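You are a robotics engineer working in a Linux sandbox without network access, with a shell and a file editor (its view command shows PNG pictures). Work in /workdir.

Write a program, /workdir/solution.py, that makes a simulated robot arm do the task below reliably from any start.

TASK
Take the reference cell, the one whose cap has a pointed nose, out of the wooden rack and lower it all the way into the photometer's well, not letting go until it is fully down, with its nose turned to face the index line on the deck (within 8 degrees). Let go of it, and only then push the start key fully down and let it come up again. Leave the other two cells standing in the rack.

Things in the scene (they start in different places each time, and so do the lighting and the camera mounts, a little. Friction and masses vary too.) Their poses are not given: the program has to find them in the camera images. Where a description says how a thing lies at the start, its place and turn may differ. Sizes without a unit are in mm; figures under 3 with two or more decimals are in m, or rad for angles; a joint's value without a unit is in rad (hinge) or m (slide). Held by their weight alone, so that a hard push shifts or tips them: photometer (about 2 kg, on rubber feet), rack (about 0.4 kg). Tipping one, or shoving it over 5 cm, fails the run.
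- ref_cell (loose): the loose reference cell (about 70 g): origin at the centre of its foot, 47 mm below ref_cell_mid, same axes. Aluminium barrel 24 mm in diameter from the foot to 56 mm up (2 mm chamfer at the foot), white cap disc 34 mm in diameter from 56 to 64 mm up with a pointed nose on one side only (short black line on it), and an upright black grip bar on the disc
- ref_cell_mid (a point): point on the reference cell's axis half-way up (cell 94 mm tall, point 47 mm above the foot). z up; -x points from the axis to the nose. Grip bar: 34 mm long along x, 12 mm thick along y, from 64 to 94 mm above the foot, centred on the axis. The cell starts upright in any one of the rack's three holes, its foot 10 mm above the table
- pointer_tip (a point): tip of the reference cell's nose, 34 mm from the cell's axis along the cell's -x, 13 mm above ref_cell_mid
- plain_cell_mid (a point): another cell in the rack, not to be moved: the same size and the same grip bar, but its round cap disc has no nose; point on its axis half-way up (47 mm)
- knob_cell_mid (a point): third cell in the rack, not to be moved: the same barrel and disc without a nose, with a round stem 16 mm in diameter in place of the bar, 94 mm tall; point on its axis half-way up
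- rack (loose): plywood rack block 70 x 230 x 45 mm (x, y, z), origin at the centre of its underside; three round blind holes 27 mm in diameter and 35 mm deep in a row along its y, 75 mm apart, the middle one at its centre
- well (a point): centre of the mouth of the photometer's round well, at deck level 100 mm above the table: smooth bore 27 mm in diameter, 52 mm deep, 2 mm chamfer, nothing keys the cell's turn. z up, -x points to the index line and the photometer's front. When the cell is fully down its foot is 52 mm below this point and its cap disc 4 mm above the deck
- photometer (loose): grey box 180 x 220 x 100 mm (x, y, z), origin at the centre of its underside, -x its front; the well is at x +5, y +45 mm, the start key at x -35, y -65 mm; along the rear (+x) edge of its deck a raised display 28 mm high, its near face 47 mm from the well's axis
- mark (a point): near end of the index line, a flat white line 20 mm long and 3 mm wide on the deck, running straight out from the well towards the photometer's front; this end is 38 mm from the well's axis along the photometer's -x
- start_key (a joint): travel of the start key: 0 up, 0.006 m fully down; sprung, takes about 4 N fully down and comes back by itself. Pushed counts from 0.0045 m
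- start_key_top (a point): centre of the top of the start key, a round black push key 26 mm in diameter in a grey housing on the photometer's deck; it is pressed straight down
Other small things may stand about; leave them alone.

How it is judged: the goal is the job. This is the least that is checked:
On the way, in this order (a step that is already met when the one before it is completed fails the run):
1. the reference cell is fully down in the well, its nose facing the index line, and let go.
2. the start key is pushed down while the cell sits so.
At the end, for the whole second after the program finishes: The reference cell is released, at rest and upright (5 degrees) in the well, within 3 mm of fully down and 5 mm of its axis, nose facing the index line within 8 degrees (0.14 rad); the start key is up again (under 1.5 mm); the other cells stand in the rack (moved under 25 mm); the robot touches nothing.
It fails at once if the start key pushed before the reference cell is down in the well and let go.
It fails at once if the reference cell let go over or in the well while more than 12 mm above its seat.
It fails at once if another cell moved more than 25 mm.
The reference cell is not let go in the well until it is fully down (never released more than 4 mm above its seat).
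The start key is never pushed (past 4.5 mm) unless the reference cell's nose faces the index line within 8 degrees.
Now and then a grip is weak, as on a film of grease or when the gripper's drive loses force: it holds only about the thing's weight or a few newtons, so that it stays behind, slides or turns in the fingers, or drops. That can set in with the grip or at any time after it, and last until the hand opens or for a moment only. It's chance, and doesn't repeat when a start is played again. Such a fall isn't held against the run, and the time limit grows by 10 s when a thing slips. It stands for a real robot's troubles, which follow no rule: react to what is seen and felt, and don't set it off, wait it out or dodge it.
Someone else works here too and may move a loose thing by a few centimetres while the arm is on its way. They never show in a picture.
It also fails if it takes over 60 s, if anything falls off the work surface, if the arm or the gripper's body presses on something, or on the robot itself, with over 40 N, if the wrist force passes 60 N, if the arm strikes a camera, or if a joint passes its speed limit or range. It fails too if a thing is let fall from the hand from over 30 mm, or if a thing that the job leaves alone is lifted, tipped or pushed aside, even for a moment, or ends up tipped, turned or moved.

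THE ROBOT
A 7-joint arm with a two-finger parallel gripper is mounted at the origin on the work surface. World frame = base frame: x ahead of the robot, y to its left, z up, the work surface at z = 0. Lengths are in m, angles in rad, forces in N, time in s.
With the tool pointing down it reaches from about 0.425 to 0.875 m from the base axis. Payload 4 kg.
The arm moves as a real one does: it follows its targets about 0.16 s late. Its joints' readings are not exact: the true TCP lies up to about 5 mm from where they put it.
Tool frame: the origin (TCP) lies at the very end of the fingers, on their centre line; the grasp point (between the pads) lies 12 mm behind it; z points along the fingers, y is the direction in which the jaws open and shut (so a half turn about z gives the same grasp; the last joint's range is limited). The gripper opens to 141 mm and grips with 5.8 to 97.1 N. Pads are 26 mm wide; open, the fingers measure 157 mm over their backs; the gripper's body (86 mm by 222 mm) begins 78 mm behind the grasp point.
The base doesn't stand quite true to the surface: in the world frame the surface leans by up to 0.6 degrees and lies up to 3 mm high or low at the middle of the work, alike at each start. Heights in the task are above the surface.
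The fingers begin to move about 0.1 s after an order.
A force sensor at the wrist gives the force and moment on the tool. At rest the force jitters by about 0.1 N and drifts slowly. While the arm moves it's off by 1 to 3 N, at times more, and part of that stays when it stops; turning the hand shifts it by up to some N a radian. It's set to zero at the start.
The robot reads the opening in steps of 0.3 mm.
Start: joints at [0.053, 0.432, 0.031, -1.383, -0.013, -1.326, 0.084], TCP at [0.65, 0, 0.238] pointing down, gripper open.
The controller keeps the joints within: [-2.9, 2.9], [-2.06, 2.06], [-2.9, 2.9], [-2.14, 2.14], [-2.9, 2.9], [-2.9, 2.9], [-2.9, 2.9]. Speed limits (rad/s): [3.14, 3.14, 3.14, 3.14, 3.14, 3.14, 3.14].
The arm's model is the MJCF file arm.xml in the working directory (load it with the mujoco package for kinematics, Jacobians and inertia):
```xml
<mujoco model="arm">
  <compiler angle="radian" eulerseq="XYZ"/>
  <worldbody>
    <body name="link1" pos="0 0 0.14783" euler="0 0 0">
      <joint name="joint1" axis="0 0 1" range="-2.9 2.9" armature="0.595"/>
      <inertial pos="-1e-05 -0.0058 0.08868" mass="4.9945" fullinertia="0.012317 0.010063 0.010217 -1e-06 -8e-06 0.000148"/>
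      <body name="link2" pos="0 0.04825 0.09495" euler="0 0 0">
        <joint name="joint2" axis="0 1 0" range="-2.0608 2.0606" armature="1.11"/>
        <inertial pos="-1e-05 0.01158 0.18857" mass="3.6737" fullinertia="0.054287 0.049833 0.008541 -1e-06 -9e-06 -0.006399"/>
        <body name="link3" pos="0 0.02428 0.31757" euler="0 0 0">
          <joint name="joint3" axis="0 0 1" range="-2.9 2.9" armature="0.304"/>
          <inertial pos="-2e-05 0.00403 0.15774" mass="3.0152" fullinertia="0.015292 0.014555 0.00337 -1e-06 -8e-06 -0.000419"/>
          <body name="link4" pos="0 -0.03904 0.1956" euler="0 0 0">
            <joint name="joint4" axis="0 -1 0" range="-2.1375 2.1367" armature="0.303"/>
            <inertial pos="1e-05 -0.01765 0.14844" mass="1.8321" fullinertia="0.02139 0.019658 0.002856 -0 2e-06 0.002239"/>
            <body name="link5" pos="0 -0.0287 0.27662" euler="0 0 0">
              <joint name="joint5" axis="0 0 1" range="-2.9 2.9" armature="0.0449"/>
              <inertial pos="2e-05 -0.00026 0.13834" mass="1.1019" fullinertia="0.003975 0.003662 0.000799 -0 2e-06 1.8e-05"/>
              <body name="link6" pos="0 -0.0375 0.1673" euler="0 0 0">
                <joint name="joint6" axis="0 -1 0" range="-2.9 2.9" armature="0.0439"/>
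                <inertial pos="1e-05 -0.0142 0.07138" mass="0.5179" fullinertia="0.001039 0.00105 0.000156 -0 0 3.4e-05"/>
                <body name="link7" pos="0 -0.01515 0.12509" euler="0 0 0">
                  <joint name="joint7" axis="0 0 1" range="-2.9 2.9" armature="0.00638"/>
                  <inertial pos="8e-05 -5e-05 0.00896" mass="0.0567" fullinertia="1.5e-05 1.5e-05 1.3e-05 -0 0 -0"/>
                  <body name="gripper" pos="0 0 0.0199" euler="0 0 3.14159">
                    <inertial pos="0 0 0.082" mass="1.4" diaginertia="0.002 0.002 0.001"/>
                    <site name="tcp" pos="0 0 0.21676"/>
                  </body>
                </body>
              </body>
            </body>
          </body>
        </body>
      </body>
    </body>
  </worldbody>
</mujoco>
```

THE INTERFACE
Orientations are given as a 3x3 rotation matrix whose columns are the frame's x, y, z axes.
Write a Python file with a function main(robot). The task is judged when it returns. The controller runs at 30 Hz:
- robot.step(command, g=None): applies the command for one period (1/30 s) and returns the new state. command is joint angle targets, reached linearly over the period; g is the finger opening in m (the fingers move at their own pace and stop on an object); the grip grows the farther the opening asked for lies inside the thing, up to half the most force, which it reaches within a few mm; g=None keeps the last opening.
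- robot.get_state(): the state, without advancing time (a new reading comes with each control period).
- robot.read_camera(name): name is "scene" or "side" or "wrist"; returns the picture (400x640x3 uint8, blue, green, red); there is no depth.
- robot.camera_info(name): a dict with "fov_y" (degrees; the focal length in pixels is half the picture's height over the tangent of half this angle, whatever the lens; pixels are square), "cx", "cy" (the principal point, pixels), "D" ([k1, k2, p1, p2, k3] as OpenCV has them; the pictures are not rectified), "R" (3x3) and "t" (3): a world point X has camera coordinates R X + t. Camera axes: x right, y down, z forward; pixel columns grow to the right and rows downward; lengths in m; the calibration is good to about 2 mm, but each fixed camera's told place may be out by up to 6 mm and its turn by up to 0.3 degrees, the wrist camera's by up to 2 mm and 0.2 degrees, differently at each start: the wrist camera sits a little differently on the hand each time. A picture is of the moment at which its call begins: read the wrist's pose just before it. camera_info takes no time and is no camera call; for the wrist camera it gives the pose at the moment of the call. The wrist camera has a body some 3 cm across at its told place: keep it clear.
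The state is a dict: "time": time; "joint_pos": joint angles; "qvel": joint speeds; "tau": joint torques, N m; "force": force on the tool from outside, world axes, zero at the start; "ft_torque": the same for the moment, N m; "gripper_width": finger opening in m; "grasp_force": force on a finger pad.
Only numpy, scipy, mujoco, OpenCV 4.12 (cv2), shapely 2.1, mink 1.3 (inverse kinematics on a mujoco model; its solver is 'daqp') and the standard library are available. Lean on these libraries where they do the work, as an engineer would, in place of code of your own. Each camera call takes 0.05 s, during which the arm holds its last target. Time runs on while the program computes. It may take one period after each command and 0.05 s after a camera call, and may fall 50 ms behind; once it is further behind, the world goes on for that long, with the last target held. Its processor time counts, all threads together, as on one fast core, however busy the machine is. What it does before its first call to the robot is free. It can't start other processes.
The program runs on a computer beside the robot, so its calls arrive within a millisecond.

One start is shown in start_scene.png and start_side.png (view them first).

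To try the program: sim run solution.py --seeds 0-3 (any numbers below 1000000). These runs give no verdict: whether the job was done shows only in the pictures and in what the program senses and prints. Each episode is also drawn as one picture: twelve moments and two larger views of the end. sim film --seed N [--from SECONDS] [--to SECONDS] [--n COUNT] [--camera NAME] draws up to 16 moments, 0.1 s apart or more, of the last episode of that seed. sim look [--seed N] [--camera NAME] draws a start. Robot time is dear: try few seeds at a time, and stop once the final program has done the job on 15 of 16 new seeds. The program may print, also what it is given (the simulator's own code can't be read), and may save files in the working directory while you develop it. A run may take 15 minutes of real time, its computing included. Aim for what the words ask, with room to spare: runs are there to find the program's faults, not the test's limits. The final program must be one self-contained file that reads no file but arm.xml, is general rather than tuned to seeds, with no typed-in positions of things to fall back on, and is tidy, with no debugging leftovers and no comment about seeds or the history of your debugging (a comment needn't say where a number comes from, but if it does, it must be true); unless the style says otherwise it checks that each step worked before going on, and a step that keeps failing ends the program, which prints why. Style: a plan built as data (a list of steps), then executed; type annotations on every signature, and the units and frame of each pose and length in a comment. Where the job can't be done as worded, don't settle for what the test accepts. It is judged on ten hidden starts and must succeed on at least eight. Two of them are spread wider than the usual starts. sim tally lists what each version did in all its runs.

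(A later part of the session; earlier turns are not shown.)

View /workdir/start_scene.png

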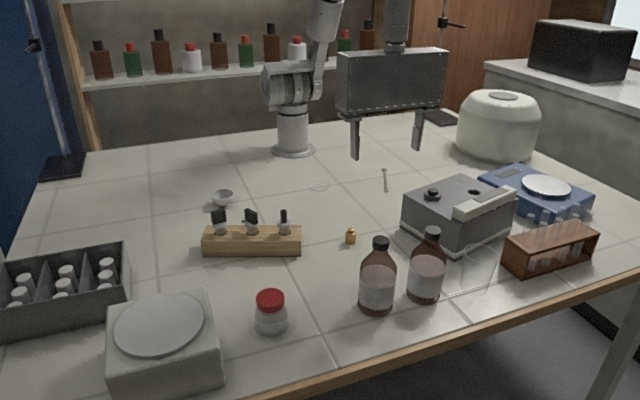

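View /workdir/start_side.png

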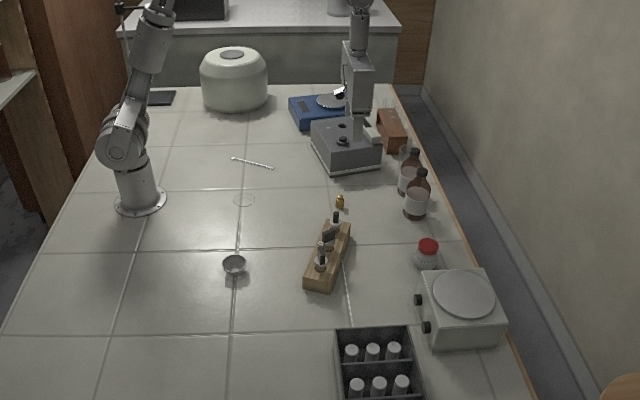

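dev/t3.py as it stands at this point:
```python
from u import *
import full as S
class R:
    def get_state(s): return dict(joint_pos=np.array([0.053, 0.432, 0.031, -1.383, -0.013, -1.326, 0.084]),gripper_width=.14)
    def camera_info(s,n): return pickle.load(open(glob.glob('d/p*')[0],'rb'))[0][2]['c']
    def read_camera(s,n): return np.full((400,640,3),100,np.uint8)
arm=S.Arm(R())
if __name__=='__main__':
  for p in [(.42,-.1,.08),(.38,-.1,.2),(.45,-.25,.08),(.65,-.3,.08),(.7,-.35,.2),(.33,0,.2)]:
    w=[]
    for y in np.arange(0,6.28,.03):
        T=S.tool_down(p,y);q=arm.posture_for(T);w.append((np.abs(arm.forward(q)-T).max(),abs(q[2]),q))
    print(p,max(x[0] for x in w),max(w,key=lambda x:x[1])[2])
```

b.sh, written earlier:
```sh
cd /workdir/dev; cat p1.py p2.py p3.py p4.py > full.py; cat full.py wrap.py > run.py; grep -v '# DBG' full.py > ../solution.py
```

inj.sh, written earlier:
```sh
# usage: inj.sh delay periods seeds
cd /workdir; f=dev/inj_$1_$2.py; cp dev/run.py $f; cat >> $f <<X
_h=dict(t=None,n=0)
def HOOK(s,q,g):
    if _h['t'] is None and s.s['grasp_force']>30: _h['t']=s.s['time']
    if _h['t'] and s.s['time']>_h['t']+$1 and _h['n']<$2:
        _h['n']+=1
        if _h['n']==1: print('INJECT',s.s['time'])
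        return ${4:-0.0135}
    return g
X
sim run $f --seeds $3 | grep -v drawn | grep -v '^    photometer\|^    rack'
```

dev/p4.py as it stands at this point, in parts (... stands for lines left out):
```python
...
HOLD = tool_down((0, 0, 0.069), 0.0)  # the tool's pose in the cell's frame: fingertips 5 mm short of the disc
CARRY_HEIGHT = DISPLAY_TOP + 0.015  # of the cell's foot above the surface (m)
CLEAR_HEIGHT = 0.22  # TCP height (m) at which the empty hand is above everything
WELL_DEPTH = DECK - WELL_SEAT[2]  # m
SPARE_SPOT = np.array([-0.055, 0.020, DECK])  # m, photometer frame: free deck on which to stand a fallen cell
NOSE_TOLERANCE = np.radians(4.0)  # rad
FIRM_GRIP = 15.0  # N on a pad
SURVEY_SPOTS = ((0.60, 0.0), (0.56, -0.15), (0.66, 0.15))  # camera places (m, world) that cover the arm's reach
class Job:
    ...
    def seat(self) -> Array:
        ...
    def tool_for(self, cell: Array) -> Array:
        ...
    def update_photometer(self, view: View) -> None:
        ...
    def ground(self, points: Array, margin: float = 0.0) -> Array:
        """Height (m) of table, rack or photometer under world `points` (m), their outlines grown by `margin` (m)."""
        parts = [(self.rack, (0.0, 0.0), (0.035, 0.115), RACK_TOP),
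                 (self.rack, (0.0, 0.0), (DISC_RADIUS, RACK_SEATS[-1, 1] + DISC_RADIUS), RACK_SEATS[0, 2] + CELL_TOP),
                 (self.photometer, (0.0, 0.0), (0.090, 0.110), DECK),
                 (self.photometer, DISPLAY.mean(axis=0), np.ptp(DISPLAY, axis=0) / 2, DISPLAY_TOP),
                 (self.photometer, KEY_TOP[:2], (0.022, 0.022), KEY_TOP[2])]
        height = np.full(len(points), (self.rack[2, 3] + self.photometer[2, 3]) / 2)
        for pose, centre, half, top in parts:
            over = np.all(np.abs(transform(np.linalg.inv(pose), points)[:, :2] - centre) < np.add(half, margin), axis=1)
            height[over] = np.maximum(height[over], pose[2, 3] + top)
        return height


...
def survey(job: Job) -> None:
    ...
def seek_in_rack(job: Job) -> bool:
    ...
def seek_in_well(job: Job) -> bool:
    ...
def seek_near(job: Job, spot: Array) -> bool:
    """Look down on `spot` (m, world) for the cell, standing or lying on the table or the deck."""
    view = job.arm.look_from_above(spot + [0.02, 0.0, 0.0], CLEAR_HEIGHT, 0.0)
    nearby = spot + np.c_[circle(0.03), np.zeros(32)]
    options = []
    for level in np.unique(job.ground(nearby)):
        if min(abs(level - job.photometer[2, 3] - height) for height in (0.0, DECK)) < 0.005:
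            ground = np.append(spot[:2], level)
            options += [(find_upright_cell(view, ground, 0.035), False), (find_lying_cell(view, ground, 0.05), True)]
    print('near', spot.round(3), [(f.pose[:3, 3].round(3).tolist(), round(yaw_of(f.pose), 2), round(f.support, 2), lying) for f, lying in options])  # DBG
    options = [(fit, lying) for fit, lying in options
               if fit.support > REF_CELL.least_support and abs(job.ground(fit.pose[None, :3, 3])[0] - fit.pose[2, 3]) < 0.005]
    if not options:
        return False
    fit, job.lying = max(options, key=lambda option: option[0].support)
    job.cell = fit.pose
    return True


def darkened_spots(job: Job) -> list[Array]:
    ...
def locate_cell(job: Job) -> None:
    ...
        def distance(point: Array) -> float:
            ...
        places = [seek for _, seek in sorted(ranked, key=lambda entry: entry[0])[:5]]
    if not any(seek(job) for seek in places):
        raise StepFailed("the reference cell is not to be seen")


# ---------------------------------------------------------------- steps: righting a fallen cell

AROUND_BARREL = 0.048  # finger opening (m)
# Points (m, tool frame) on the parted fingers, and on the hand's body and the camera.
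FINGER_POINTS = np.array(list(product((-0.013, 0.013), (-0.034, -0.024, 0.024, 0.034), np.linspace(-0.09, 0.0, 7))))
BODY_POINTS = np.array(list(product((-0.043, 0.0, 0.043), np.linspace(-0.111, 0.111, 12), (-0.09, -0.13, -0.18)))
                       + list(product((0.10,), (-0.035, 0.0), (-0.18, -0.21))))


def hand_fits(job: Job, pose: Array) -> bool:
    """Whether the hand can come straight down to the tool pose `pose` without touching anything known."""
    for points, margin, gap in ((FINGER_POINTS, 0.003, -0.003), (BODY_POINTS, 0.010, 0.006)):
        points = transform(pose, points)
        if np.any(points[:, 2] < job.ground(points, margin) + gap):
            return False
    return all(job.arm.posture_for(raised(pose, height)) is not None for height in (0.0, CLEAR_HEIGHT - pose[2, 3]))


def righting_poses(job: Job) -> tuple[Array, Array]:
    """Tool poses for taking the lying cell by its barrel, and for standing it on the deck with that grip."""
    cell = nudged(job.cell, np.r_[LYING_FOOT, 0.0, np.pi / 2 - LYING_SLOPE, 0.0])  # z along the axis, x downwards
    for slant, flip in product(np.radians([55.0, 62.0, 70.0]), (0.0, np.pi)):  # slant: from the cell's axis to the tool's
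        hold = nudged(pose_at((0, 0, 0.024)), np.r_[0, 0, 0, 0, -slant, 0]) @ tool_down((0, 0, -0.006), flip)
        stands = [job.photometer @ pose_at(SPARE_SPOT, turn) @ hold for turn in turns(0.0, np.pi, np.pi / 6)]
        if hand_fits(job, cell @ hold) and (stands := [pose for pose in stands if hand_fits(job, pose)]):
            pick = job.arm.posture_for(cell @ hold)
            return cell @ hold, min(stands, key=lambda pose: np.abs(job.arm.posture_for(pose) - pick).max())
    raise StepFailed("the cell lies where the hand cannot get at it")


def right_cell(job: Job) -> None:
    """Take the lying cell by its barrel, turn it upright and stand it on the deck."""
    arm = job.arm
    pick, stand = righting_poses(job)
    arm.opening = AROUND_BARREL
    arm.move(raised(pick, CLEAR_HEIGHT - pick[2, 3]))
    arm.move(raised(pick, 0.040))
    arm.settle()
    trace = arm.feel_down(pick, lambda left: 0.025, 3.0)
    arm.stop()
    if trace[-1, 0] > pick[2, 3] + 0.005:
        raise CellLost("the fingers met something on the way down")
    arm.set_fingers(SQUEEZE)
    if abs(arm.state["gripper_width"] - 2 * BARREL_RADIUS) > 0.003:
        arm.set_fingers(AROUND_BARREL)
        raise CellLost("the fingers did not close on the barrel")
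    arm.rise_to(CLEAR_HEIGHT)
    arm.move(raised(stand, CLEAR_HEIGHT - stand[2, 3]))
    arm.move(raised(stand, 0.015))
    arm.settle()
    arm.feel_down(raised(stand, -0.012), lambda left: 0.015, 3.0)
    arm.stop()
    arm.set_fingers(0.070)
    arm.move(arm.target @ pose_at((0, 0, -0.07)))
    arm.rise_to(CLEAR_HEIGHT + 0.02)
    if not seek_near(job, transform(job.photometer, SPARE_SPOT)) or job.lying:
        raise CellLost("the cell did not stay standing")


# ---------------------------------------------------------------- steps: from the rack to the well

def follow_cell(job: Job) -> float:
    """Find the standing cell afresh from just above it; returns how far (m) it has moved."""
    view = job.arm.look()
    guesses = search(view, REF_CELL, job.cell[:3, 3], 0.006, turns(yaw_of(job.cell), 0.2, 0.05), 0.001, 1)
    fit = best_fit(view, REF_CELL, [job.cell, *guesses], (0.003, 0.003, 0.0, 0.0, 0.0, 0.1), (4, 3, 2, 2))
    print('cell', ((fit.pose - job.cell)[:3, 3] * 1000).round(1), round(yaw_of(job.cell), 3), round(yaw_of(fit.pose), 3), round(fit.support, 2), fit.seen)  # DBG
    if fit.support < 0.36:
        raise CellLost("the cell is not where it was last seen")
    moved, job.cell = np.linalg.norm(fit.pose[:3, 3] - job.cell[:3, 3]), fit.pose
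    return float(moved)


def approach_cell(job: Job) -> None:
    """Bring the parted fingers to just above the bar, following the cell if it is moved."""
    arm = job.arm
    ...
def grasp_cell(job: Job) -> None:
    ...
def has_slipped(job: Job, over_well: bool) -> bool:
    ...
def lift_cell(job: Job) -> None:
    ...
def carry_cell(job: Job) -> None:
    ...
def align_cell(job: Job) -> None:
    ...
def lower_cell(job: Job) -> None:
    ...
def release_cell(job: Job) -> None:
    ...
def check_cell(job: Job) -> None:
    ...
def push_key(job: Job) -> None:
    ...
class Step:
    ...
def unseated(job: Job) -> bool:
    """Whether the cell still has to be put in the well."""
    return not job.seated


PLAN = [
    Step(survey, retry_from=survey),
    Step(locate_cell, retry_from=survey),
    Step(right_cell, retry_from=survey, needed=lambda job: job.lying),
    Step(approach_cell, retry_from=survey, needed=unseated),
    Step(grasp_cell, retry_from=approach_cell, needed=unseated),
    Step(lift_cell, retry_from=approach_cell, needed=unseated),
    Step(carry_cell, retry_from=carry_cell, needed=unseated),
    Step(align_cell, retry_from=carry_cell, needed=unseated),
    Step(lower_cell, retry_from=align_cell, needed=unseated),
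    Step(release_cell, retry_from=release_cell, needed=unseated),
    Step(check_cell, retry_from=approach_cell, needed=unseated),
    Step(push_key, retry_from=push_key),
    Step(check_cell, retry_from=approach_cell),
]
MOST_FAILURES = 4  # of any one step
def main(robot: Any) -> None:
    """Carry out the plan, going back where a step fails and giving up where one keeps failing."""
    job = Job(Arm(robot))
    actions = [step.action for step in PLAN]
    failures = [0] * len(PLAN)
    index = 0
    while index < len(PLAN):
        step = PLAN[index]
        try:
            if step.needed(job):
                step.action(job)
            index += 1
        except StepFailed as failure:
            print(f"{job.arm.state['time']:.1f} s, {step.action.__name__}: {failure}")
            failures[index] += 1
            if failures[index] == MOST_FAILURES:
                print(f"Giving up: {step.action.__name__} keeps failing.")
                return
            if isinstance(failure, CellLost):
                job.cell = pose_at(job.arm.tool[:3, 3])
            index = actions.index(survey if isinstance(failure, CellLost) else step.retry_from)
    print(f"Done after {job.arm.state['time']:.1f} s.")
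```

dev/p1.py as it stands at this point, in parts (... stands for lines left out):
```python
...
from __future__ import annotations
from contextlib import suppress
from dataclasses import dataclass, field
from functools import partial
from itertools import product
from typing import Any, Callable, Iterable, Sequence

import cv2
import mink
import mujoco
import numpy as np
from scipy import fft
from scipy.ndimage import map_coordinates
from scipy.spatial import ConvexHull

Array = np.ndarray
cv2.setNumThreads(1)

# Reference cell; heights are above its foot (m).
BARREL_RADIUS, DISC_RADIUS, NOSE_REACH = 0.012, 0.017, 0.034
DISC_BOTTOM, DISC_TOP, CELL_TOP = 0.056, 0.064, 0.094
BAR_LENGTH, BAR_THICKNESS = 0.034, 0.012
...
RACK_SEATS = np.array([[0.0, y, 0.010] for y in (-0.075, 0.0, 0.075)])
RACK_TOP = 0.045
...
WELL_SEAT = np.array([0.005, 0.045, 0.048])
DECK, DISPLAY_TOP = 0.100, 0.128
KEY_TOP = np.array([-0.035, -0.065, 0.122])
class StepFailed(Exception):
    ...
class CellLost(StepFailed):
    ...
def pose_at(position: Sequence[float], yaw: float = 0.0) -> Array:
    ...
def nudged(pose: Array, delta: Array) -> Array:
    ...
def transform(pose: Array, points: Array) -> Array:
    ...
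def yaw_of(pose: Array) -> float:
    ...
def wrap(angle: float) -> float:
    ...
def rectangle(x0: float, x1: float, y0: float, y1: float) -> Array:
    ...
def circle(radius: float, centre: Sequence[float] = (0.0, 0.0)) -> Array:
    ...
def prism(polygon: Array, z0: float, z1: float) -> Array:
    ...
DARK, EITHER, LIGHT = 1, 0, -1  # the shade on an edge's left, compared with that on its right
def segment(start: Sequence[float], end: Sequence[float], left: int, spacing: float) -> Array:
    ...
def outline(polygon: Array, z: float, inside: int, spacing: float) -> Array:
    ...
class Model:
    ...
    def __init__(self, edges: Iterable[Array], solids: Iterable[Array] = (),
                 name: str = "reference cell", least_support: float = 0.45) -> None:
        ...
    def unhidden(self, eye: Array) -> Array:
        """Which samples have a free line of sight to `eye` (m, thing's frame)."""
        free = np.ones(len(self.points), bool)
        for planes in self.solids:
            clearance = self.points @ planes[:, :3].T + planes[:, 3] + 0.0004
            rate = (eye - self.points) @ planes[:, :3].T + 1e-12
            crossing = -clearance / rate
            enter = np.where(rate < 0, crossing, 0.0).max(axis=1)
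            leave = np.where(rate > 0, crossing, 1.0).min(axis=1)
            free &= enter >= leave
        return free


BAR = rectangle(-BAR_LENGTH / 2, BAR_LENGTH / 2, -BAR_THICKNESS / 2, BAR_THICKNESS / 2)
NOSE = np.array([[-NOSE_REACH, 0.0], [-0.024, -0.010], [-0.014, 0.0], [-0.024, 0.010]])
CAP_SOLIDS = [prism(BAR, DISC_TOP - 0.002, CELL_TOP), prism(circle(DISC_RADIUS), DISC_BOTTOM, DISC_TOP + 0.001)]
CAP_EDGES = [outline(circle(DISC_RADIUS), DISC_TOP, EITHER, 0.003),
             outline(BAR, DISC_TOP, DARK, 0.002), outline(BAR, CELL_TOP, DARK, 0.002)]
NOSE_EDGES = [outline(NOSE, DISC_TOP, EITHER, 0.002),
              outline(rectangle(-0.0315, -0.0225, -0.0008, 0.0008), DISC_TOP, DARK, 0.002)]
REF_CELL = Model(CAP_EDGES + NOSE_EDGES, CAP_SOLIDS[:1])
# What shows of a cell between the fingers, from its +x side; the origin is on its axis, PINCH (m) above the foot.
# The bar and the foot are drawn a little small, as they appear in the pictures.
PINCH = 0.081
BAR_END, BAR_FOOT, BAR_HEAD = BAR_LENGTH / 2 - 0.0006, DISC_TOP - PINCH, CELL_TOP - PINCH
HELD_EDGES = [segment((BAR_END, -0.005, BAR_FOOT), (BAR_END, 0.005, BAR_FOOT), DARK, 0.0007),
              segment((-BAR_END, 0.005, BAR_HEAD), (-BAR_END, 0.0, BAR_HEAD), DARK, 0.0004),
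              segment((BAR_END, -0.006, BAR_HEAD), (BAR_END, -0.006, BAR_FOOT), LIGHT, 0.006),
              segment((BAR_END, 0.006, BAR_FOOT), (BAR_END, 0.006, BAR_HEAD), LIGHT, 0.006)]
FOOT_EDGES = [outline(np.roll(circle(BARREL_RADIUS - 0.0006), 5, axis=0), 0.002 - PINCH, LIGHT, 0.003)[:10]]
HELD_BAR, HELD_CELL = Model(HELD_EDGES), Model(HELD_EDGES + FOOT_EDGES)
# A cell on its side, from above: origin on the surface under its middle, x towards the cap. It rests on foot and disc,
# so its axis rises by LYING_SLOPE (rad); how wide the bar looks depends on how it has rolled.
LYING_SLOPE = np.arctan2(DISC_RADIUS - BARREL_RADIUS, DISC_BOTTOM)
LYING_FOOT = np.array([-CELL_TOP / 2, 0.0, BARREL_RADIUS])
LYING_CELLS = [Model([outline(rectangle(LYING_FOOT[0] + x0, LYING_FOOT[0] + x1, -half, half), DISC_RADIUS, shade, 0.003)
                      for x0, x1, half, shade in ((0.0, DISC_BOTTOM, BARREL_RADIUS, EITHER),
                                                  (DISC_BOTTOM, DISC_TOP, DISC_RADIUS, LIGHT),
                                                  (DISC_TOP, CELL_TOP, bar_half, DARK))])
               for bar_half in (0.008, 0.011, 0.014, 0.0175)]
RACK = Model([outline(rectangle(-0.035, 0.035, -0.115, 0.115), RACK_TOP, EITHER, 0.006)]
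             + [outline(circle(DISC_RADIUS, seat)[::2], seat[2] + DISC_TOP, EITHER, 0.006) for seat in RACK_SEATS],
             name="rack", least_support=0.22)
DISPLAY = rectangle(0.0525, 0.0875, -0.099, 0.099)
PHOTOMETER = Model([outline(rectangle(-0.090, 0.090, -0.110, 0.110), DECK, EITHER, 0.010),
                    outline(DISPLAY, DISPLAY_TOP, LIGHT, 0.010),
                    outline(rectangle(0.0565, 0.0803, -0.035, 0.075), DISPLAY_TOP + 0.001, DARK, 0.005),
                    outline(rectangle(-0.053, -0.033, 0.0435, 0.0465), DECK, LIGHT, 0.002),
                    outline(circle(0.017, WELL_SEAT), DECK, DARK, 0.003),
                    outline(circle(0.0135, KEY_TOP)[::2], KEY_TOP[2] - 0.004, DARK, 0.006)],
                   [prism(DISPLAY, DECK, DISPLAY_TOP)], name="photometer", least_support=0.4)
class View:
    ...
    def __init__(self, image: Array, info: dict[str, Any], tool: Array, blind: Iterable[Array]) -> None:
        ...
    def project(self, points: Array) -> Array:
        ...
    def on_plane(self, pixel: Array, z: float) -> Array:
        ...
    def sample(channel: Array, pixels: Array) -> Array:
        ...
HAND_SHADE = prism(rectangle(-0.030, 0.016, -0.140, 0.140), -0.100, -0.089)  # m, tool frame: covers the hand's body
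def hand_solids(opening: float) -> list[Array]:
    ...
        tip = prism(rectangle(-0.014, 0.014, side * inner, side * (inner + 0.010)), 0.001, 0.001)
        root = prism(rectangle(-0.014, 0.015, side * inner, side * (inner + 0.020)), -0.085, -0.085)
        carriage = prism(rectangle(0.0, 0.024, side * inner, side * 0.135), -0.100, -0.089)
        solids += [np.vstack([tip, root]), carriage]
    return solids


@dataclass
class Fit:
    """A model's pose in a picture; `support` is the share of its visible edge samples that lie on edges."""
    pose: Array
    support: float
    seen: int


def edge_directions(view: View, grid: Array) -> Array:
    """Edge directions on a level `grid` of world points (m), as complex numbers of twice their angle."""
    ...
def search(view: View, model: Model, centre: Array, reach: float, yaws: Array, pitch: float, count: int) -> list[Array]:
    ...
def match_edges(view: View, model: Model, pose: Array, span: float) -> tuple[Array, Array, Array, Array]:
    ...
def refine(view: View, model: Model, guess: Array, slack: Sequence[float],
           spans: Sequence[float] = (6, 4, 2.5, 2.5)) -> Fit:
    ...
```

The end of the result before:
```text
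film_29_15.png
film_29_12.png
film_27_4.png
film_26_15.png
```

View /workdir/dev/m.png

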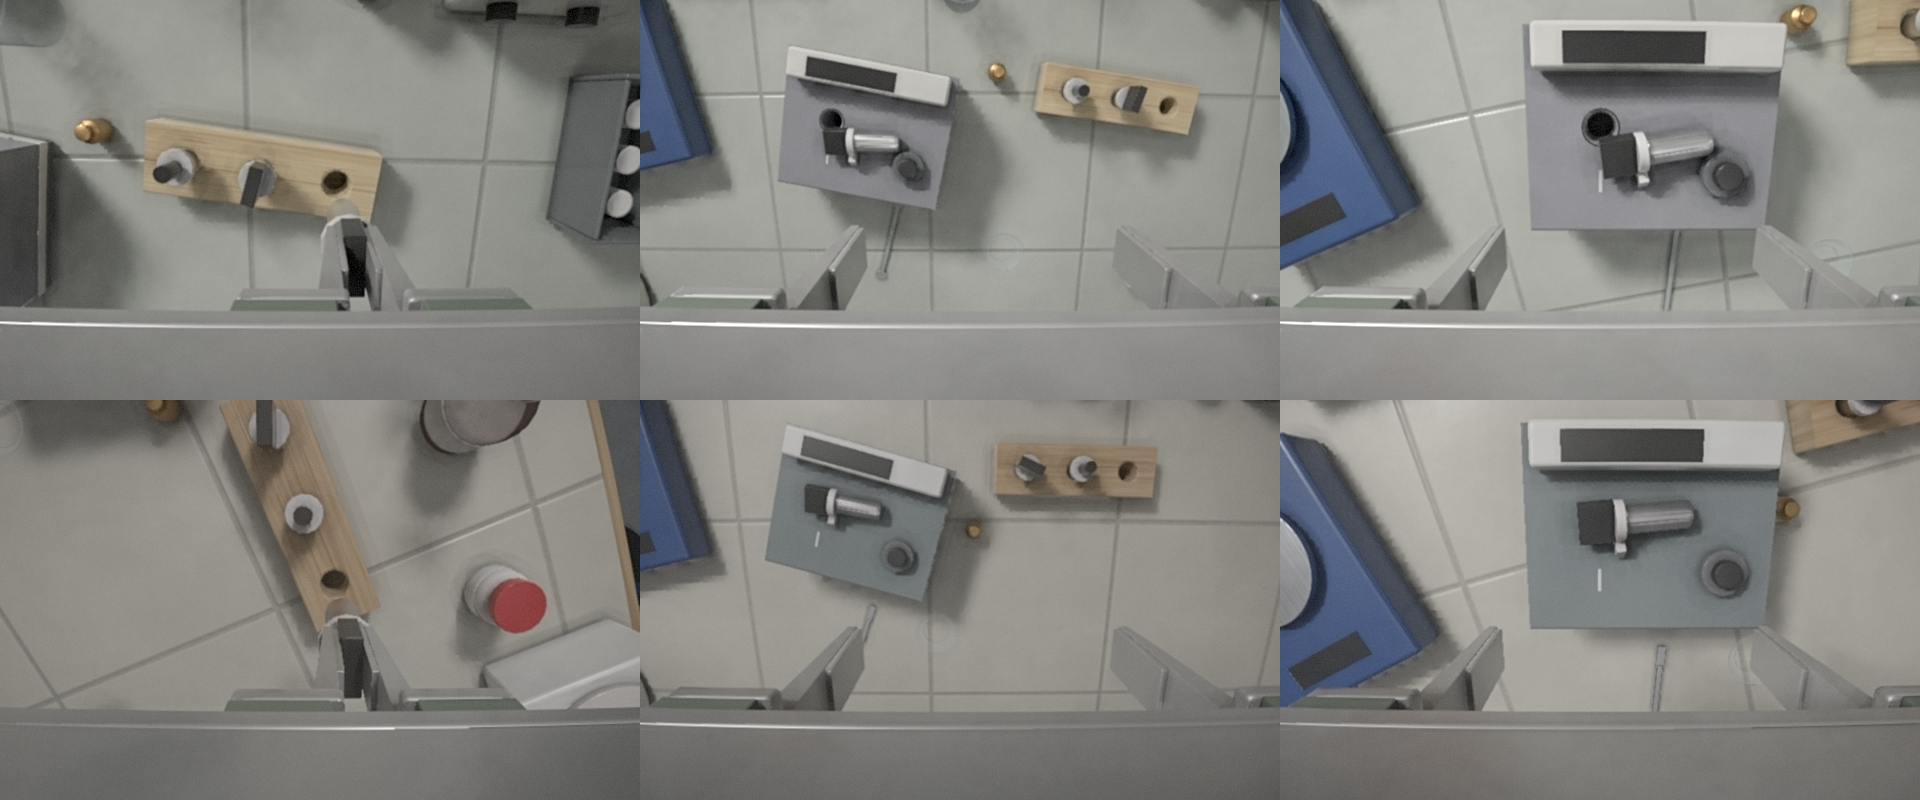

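```bash
cd /workdir/dev; python - <<'E'
s=open('p4.py').read()
a=s.index("        parts = [");b=s.index("        return height")
s=s[:a]+'''        height = np.full(len(points), (self.rack[2, 3] + self.photometer[2, 3]) / 2)
        for pose, parts in ((self.rack, RACK_PARTS), (self.photometer, PHOTOMETER_PARTS)):
            flat = shapely.points(transform(np.linalg.inv(pose), points)[:, :2])
            for footprint, top in parts:
                over = shapely.dwithin(footprint, flat, margin)
                height[over] = np.maximum(height[over], pose[2, 3] + top)
'''+s[b:]
s=s.replace('''

@dataclass
class Job''','''# Footprints and heights (m, each block's own frame) of what the hand has to stay above.
RACK_PARTS = [(shapely.Polygon(RACK_OUTLINE), RACK_TOP),
              *((shapely.Polygon(circle(DISC_RADIUS, seat)), seat[2] + CELL_TOP) for seat in RACK_SEATS)]
PHOTOMETER_PARTS = [(shapely.Polygon(DECK_OUTLINE), DECK), (shapely.Polygon(DISPLAY), DISPLAY_TOP),
                    (shapely.Polygon(circle(0.021, KEY_TOP)), KEY_TOP[2] - 0.008),
                    (shapely.Polygon(circle(0.013, KEY_TOP)), KEY_TOP[2])]


@dataclass
class Job''')
s=s.replace("AROUND_BARREL = 0.048  # finger opening (m)\n",'''AROUND_BARREL = 0.038  # finger opening (m)
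# Grips on the barrel that clear the disc: height above the foot (m), and angle between the tool's axis and the cell's (rad).
BARREL_GRIPS = ((0.024, 0.96), (0.031, 1.08), (0.036, 1.22), (0.020, 1.22))
''')
s=s.replace("(-0.034, -0.024, 0.024, 0.034), np.linspace(-0.09, 0.0, 7)","(-0.028, -0.019, 0.019, 0.028), np.linspace(-0.09, 0.0, 10)").replace("product((-0.013, 0.013), (-0.028","product((-0.013, 0.0, 0.013), (-0.028")
s=s.replace("(FINGER_POINTS, 0.003, -0.003)","(FINGER_POINTS, 0.002, -0.004)")
a=s.index("    for slant, flip in");b=s.index('    raise StepFailed("the cell lies where')
s=s[:a]+'''    for (height, slant), flip in product(BARREL_GRIPS, (0.0, np.pi)):
        hold = nudged(pose_at((0, 0, height)), np.r_[0, 0, 0, 0, -slant, 0]) @ tool_down((0, 0, -0.006), flip)
        if not hand_fits(job, cell @ hold):
            continue
        stands = [job.photometer @ pose_at(SPARE_SPOT, turn) @ hold for turn in turns(0.0, np.pi, np.pi / 6)]
        stands = [pose for pose in stands if hand_fits(job, pose)]
        if stands:
            pick = job.arm.posture_for(cell @ hold)
            return cell @ hold, min(stands, key=lambda pose: np.abs(job.arm.posture_for(pose) - pick).max())
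'''+s[b:]
s=s.replace('''    nearby = spot +''','''    if job.ground(spot[None], 0.05)[0] > DECK - 0.01:
        with suppress(StepFailed):
            job.update_photometer(view)
    nearby = spot +''')
open('p4.py','w').write(s)
s=open('p1.py').read()
s=s.replace("import numpy as np\n","import numpy as np\nimport shapely\n")
s=s.replace("RACK = Model([outline(rectangle(-0.035, 0.035, -0.115, 0.115),","RACK_OUTLINE, DECK_OUTLINE = rectangle(-0.035, 0.035, -0.115, 0.115), rectangle(-0.090, 0.090, -0.110, 0.110)\nRACK = Model([outline(RACK_OUTLINE,")
s=s.replace("outline(rectangle(-0.090, 0.090, -0.110, 0.110), DECK","outline(DECK_OUTLINE, DECK")
open('p1.py','w').write(s)
E
sh b.sh; cat > t4.py <<'E'
from t3 import *
job=S.Job(arm,S.pose_at((.6009,-.2354,-.0057),-.119),S.pose_at((.5565,.1242,-.0034),-.19))
job.cell=S.pose_at((.544,.127,.096),1.54);t=time.process_time()
try:
    a,b=S.righting_poses(job);print(a,b,arm.posture_for(a),arm.posture_for(b),time.process_time()-t)
except S.StepFailed as e:print(e)
rng=np.random.default_rng(0);ok={0:[],1:[]}
for i in range(150):
    p=np.array([rng.uniform(.47,.66),rng.uniform(-.2,.22),0]);y=rng.uniform(-3.14,3.14);c=S.pose_at(p,y)
    g=job.ground(S.transform(c,np.array([[x,0,0] for x in np.linspace(-.04,.04,9)])),.012)
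    if np.ptp(g)>0 or .01<g[0]<.09 or g[0]>.0975: continue
    job.cell=S.raised(c,g[0])
    try: S.righting_poses(job);ok[int(g[0]>.05)].append(1)
    except S.StepFailed: ok[int(g[0]>.05)].append(0);print(p,round(y,2))
print({k:(sum(v),len(v)) for k,v in ok.items()})
E
python t4.py
```

View /workdir/pics/film_29_15.png

```text
[[ 0.0267  0.9995 -0.0153  0.5432]
 [ 0.8665 -0.0308 -0.4982  0.1009]
 [-0.4984  0.     -0.8669  0.1049]
 [ 0.      0.      0.      1.    ]] [[-0.1878  0.9449 -0.2682  0.5047]
 [ 0.5419  0.3274  0.774   0.1589]
 [ 0.8192  0.     -0.5735  0.1172]
 [ 0.      0.      0.      1.    ]] [ 0.6208  0.5519 -0.1082 -1.7168 -0.4122 -1.1953 -0.8042] [-0.2706  0.6255  0.1756 -1.6901  0.7482 -1.4059 -2.362 ] 0.05923866200000005
[ 0.591  -0.0867  0.    ] -2.88
[ 0.5269 -0.0225  0.    ] -2.96
[ 0.5869 -0.0389  0.    ] 3.12
[ 0.5829 -0.0581  0.    ] -0.68
[ 0.5469 -0.1166  0.    ] -2.57
[ 0.5803 -0.0745  0.    ] 1.08
[ 0.6503 -0.0068  0.    ] 1.62
[ 0.5724 -0.014   0.    ] 2.71
[ 0.5354 -0.0193  0.    ] 2.93
[ 0.6522 -0.0449  0.    ] 0.33
[0.5828 0.1563 0.    ] -2.23
[ 0.4813 -0.0401  0.    ] -0.44
[ 0.5287 -0.0867  0.    ] 2.28
[ 0.5037 -0.037   0.    ] -2.75
[ 0.5388 -0.0247  0.    ] 0.26
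[ 0.4914 -0.0291  0.    ] -3.14
[ 0.6303 -0.0219  0.    ] 3.01
[0.6551 0.0115 0.    ] 1.59
[ 0.484 -0.     0.   ] -0.45
[ 0.4904 -0.0101  0.    ] -0.66
[ 0.5688 -0.0208  0.    ] -2.88
[ 0.488  -0.1979  0.    ] -1.11
[ 0.6582 -0.0888  0.    ] 2.08
[ 0.5604 -0.0915  0.    ] -2.16
{0: (11, 34), 1: (20, 21)}
```

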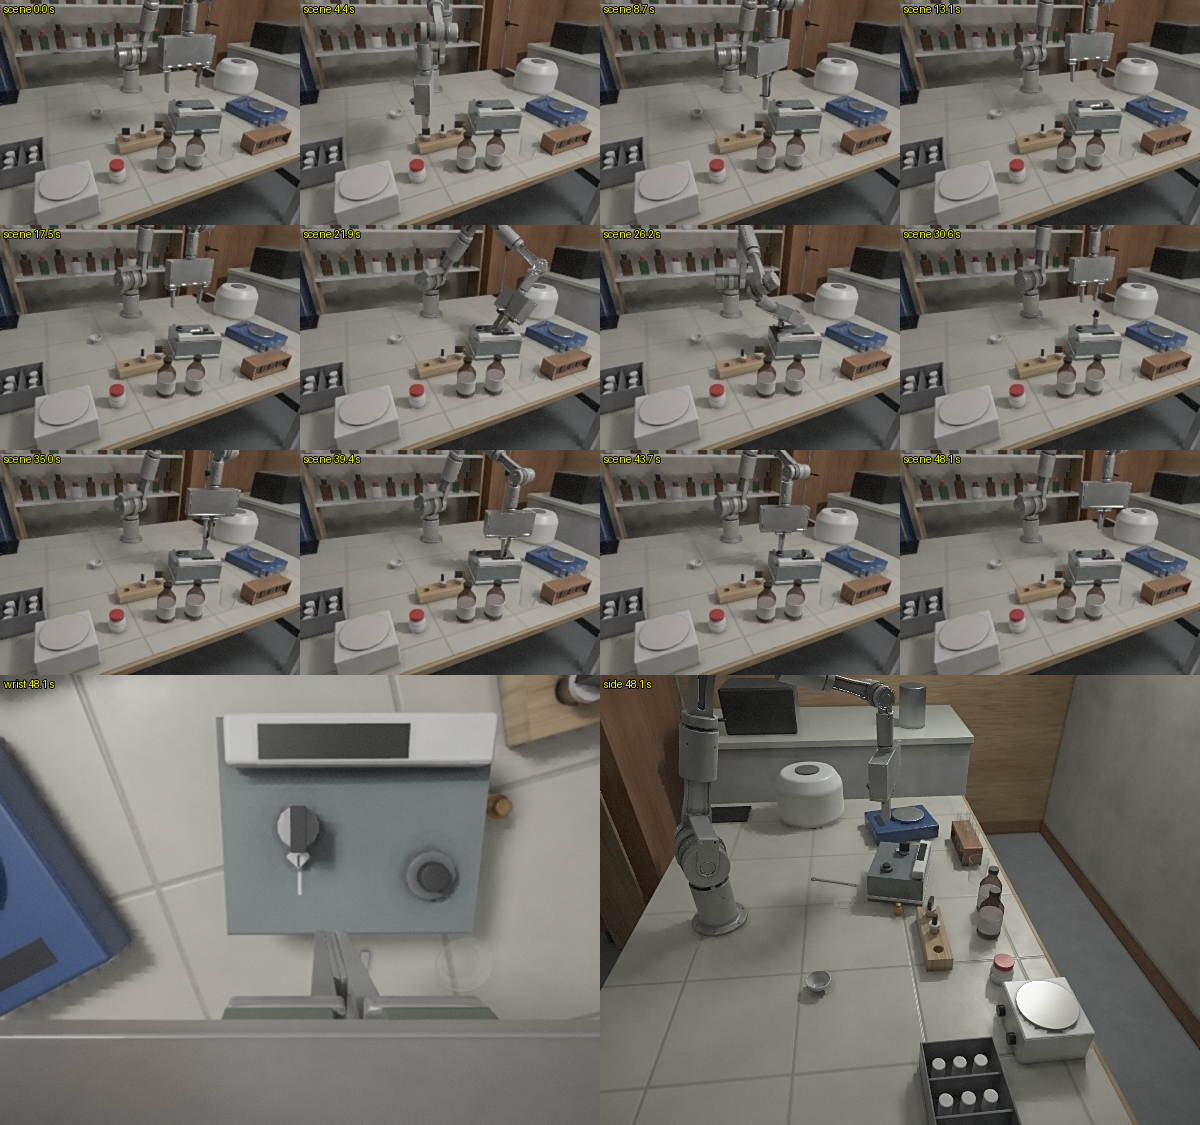

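```bash
cd /workdir/dev; python - <<'E'
s=open('p4.py').read()
a=s.index("# Grips on the barrel");b=s.index("# Points (m, tool frame) on the parted")
s=s[:a]+'''# Grips on the barrel that clear the disc: height above the foot (m), and angle (rad) from the cell's axis to the tool's.
# Up to STANDING_SLANT the cell can be stood up with the grip; the others only serve to get it out of a tight place.
BARREL_GRIPS = ((0.024, 0.96), (0.031, 1.08), (0.036, 1.22), (0.020, 1.22), (0.036, 1.48), (0.036, 1.8), (0.036, 2.1))
STANDING_SLANT = 1.25
'''+s[b:]
a=s.index("def righting_poses");b=s.index("# ---------------------------------------------------------------- steps: from the rack")
s=s[:a]+'''def righting_poses(job: Job) -> tuple[Array, Array]:
    """Tool poses for taking the lying cell by its barrel and for putting it on the deck, upright if the grip allows."""
    axis = nudged(job.cell, np.r_[LYING_FOOT, 0.0, np.pi / 2 - LYING_SLOPE, 0.0])  # z along the cell, x downwards
    for (height, slant), roll, flip in product(BARREL_GRIPS, (0.0, -0.2, 0.2), (0.0, np.pi)):
        hold = nudged(pose_at((0, 0, height), roll), np.r_[0, 0, 0, 0, -slant, 0])
        hold = hold @ tool_down((0, 0, 0.015 * abs(roll) - 0.006), flip)  # the tool's pose in the frame `axis`
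        pick = axis @ hold
        if not hand_fits(job, pick):
            continue
        if slant < STANDING_SLANT:
            places = [pose_at(SPARE_SPOT, turn) @ hold for turn in turns(0.0, np.pi, np.pi / 6)]
        else:
            places = [pose_at(SPARE_SPOT + [0.01, 0.015, 0.0], turn) @ np.linalg.inv(job.cell) @ pick
                      for turn in (-np.pi / 2, np.pi / 2)]
        places = [job.photometer @ place for place in places if hand_fits(job, job.photometer @ place)]
        if places:
            posture = job.arm.posture_for(pick)
            return pick, min(places, key=lambda place: np.abs(job.arm.posture_for(place) - posture).max())
    raise StepFailed("the cell lies where the hand cannot get at it")


def right_cell(job: Job) -> None:
    """Take the lying cell by its barrel and put it on the deck, standing if possible."""
    arm = job.arm
    pick, place = righting_poses(job)
    arm.opening = AROUND_BARREL
    arm.move(raised(pick, CLEAR_HEIGHT - pick[2, 3]))
    arm.move(raised(pick, 0.040), speed=0.2)
    arm.settle()
    trace = arm.feel_down(pick, lambda left: 0.025, 3.0)
    arm.stop()
    if trace[-1, 0] > pick[2, 3] + 0.005:
        raise CellLost("the fingers met something on the way down")
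    arm.set_fingers(SQUEEZE)
    if abs(arm.state["gripper_width"] - 2 * BARREL_RADIUS) > 0.003:
        arm.set_fingers(AROUND_BARREL)
        raise CellLost("the fingers did not close on the barrel")
    arm.rise_to(CLEAR_HEIGHT)
    arm.move(raised(place, CLEAR_HEIGHT - place[2, 3]))
    arm.move(raised(place, 0.015))
    arm.settle()
    arm.feel_down(raised(place, -0.012), lambda left: 0.015, 3.0)
    arm.stop()
    arm.set_fingers(0.064)
    arm.move(arm.target @ pose_at((0, 0, -0.07)))
    arm.rise_to(CLEAR_HEIGHT + 0.02)
    if not seek_near(job, transform(job.photometer, SPARE_SPOT)):
        raise CellLost("the cell is not where it was put")
    if job.lying:
        raise StepFailed("the cell is still on its side")


'''+s[b:]
s=s.replace("Step(right_cell, retry_from=survey","Step(right_cell, retry_from=right_cell")
s=s.replace('raise StepFailed("the cell lies where','raise CellLost("the cell lies where')
s=s.replace("(FINGER_POINTS, 0.002, -0.004)","(FINGER_POINTS, 0.002, -0.002)")
s=s.replace('''            if isinstance(failure, CellLost):
                job.cell = pose_at(job.arm.tool[:3, 3])
''','''            if isinstance(failure, CellLost) and job.arm.opening == SQUEEZE:
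                job.cell = pose_at(job.arm.tool[:3, 3])
''')
open('p4.py','w').write(s)
E
sh b.sh; python t4.py | tail -12; sh inj.sh 2.0 8 12 & sh inj.sh 1.5 8 13,14 > o2.txt; wait; cat o2.txt
```

```text
[ 0.5354 -0.0193  0.    ] 2.93
[ 0.6522 -0.0449  0.    ] 0.33
[0.5828 0.1563 0.    ] -2.23
[ 0.4813 -0.0401  0.    ] -0.44
[ 0.5388 -0.0247  0.    ] 0.26
[0.6551 0.0115 0.    ] 1.59
[ 0.484 -0.     0.   ] -0.45
[ 0.4904 -0.0101  0.    ] -0.66
[ 0.5688 -0.0208  0.    ] -2.88
[ 0.6582 -0.0888  0.    ] 2.08
[ 0.5604 -0.0915  0.    ] -2.16
{0: (18, 34), 1: (20, 21)}
seed 12: ran (44.07 s, 0.87 s of it while the program computed)
  peaks (forces smoothed over 0.04 s; joint_speed as a share of its limit): {'wrist_N': 15.29, 'joint_speed': 0.69}
  printed:
    [0.94 0.   0.   0.   0.   0.  ] [0.78, 0.7, 0.34]
    cell [-0.1 -0.5  0. ] 0.011 0.016 0.65 110
    cell [ 0.1 -0.3  0. ] 0.016 0.012 0.53 102
    grip 0.011655 48.5 [-0.2  0.3  1. ] 0.1 69.1 [-0.3  0.1 69. ] 0.63
      held 7.0 [0.  0.  0.6] -0.0 0.67 48.5 
    INJECT 8.0333
    9.0 s, carry_cell: the cell has slipped out of the fingers
    in well [ 0.5 -1.1  0. ] 52.5 0.37
    near [0.541 0.162 0.117] [([0.541, 0.157, 0.096], 3.04, 0.3, False), ([0.545, 0.128, 0.096], 1.53, 0.49, True)]
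    near [0.506 0.155 0.096] [([0.507, 0.156, 0.097], 0.04, 0.78, False), ([0.539, 0.162, 0.097], -2.95, 0.26, True)]
    cell [ 0.1 -0.3  0. ] 0.036 0.055 0.58 107
    cell [-1.  -0.2  0. ] 0.055 0.05 0.62 102
    grip 0.011655 48.5 [ 0.1 -0.1  0.4] -1.1 69.1 [-0.6 -0.  69.4] 0.59
      held 29.9 [-0.   0.   0.3] 0.0 0.62 48.5 
      held 31.1 [0.  0.  0.3] -0.0 0.62 48.5 
      held 32.0 [0.7 0.  0.1] -0.5 0.71 48.5 
    seat [0.11350925 5.87303169] -0.0008600582706091153 [-1.8  0.2  9. ]
      held 35.2 [ 0.  -0.   0.3] -0.0 0.64 48.5 
    in well [0.5 0.2 0. ] -0.4 0.82
    key 6.4 7.8 [0.11232499 8.56559189]
    in well [0.5 0.1 0. ] -0.1 0.82
    Done after 42.5 s.
    dev/d/r17269_4920_277.pkl
1 run
seed 13: ran (56.08 s, 1.15 s of it while the program computed)
  peaks (forces smoothed over 0.04 s; joint_speed as a share of its limit): {'wrist_N': 14.88, 'joint_speed': 0.71}; upsets: ['photometer was moved 32 mm at 14.3 s']
  printed:
    [0.94 0.02 0.   0.   0.   0.  ] [0.32, 0.81, 0.48]
    cell [1.4 1.5 0. ] 0.581 0.584 0.66 113
    cell [-0.  -0.1  0. ] 0.584 0.578 0.53 102
    grip 0.011655 48.3 [ 0.4 -0.1 -0.6] -0.2 69.0 [-0.8 -0.  68.7] 0.48
      held 7.5 [-0.   0.   3.2] -0.0 0.39 48.6 SLIP
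    INJECT 8.0417
    8.8 s, lift_cell: the cell has slipped out of the fingers
    [0. 0. 0. 0.] [0.3, 0.14, 0.49]
    in well [1.2 1.1 0. ] -20.5 0.32
    15.1 s, locate_cell: the reference cell is not to be seen
    [0. 0. 0. 0.] [0.31, 0.17, 0.48]
    near [ 0.492 -0.338  0.017] []
    near [ 0.386 -0.332  0.017] [([0.392, -0.327, -0.002], -2.41, 0.37, False), ([0.373, -0.327, -0.002], -2.44, 0.7, True)]
    near [0.488 0.247 0.101] [([0.488, 0.242, 0.098], 2.16, 0.65, False), ([0.448, 0.239, 0.098], 0.05, 0.24, True)]
    cell [-0.4  2.9  0. ] 2.156 2.153 0.7 113
    cell [ 0.2 -0.3  0. ] 2.153 2.146 0.53 102
    grip 0.011655 48.4 [ 1.2 -0.5  0. ] -0.4 69.0 [-0.4  0.3 68.9] 0.54
      held 41.2 [ 0.  0. -0.] 0.0 0.58 48.4 
      held 43.4 [ 0.  -0.  -0.1] -0.0 0.57 48.4 
      held 44.2 [ 1.1  0.  -0.3] -0.8 0.63 48.4 
    seat [0.1146828  4.29385745] 0.00030608123984220137 [0.1 0.5 4.6]
      held 47.4 [ 0.   0.  -0.1] 0.0 0.58 48.4 
    in well [ 1.  -0.9  0. ] -0.2 0.85
    key 6.4 7.4 [0.11283583 8.49147553]
    in well [ 0.9 -0.8  0. ] 0.2 0.85
    Done after 54.7 s.
    dev/d/r17284_4921_239.pkl
seed 14: ran (50.43 s, 1.06 s of it while the program computed)
  peaks (forces smoothed over 0.04 s; joint_speed as a share of its limit): {'wrist_N': 17.03, 'joint_speed': 0.7}
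  printed:
    [0.94 0.25 0.   0.   0.   0.  ] [0.83, 0.34, 0.43]
    cell [-0.8 -0.6  0. ] -1.37 -1.364 0.56 111
    cell [-0.2 -0.1  0. ] -1.364 -1.367 0.54 102
    grip 0.011655 48.5 [-0.4 -0.1  0.1] 0.1 69.1 [ 0.6 -0.1 69.3] 0.47
      held 7.8 [ 0.  -0.   0.2] -0.0 0.49 48.5 
    INJECT 8.2917
    9.5 s, carry_cell: the cell has slipped out of the fingers
    near [ 0.606 -0.157  0.017] [([0.606, -0.183, -0.005], -2.52, 0.36, False), ([0.613, -0.172, -0.005], 0.62, 0.71, True)]
    near [0.633 0.106 0.097] [([0.633, 0.108, 0.096], -0.62, 0.76, False), ([0.656, 0.122, 0.096], -2.55, 0.28, True)]
    cell [ 0.1 -0.2  0. ] -0.624 -0.62 0.63 113
    cell [-0.  -0.2  0. ] -0.62 -0.608 0.6 102
    grip 0.011655 48.5 [-0.2  0.1  0.1] -0.0 69.1 [-0.3 -0.3 68.9] 0.53
    29.3 s, lift_cell: the cell has slipped out of the fingers
    near [0.634 0.119 0.117] [([0.631, 0.106, 0.095], -0.62, 0.72, False), ([0.606, 0.139, 0.095], -1.32, 0.38, True)]
    cell [ 0.2 -0.4  0. ] -0.617 -0.609 0.58 113
    cell [-0.5 -0.   0. ] -0.609 -0.61 0.58 102
    grip 0.011655 48.5 [-0.1  0.  -0. ] -0.5 69.1 [-0.5 -0.3 69. ] 0.57
      held 36.5 [ 0. -0.  0.] -0.0 0.59 48.5 
      held 37.6 [ 0.  -0.  -0.5] 0.0 0.52 48.5 
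      held 38.4 [-0.3 -0.   0.1] 0.2 0.61 48.5 
    seat [0.11210352 4.83057767] 0.0002076133107632161 [-0.1  0.3  6. ]
      held 41.6 [ 0.   0.  -0.5] 0.0 0.55 48.5 
    in well [-0.5 -1.   0. ] -0.4 0.73
    key 6.5 7.1 [0.11108057 8.10875936]
    in well [-0.3 -1.2  0. ] -0.8 0.78
    Done after 49.0 s.
    dev/d/r17276_4922_519.pkl
2 run
```

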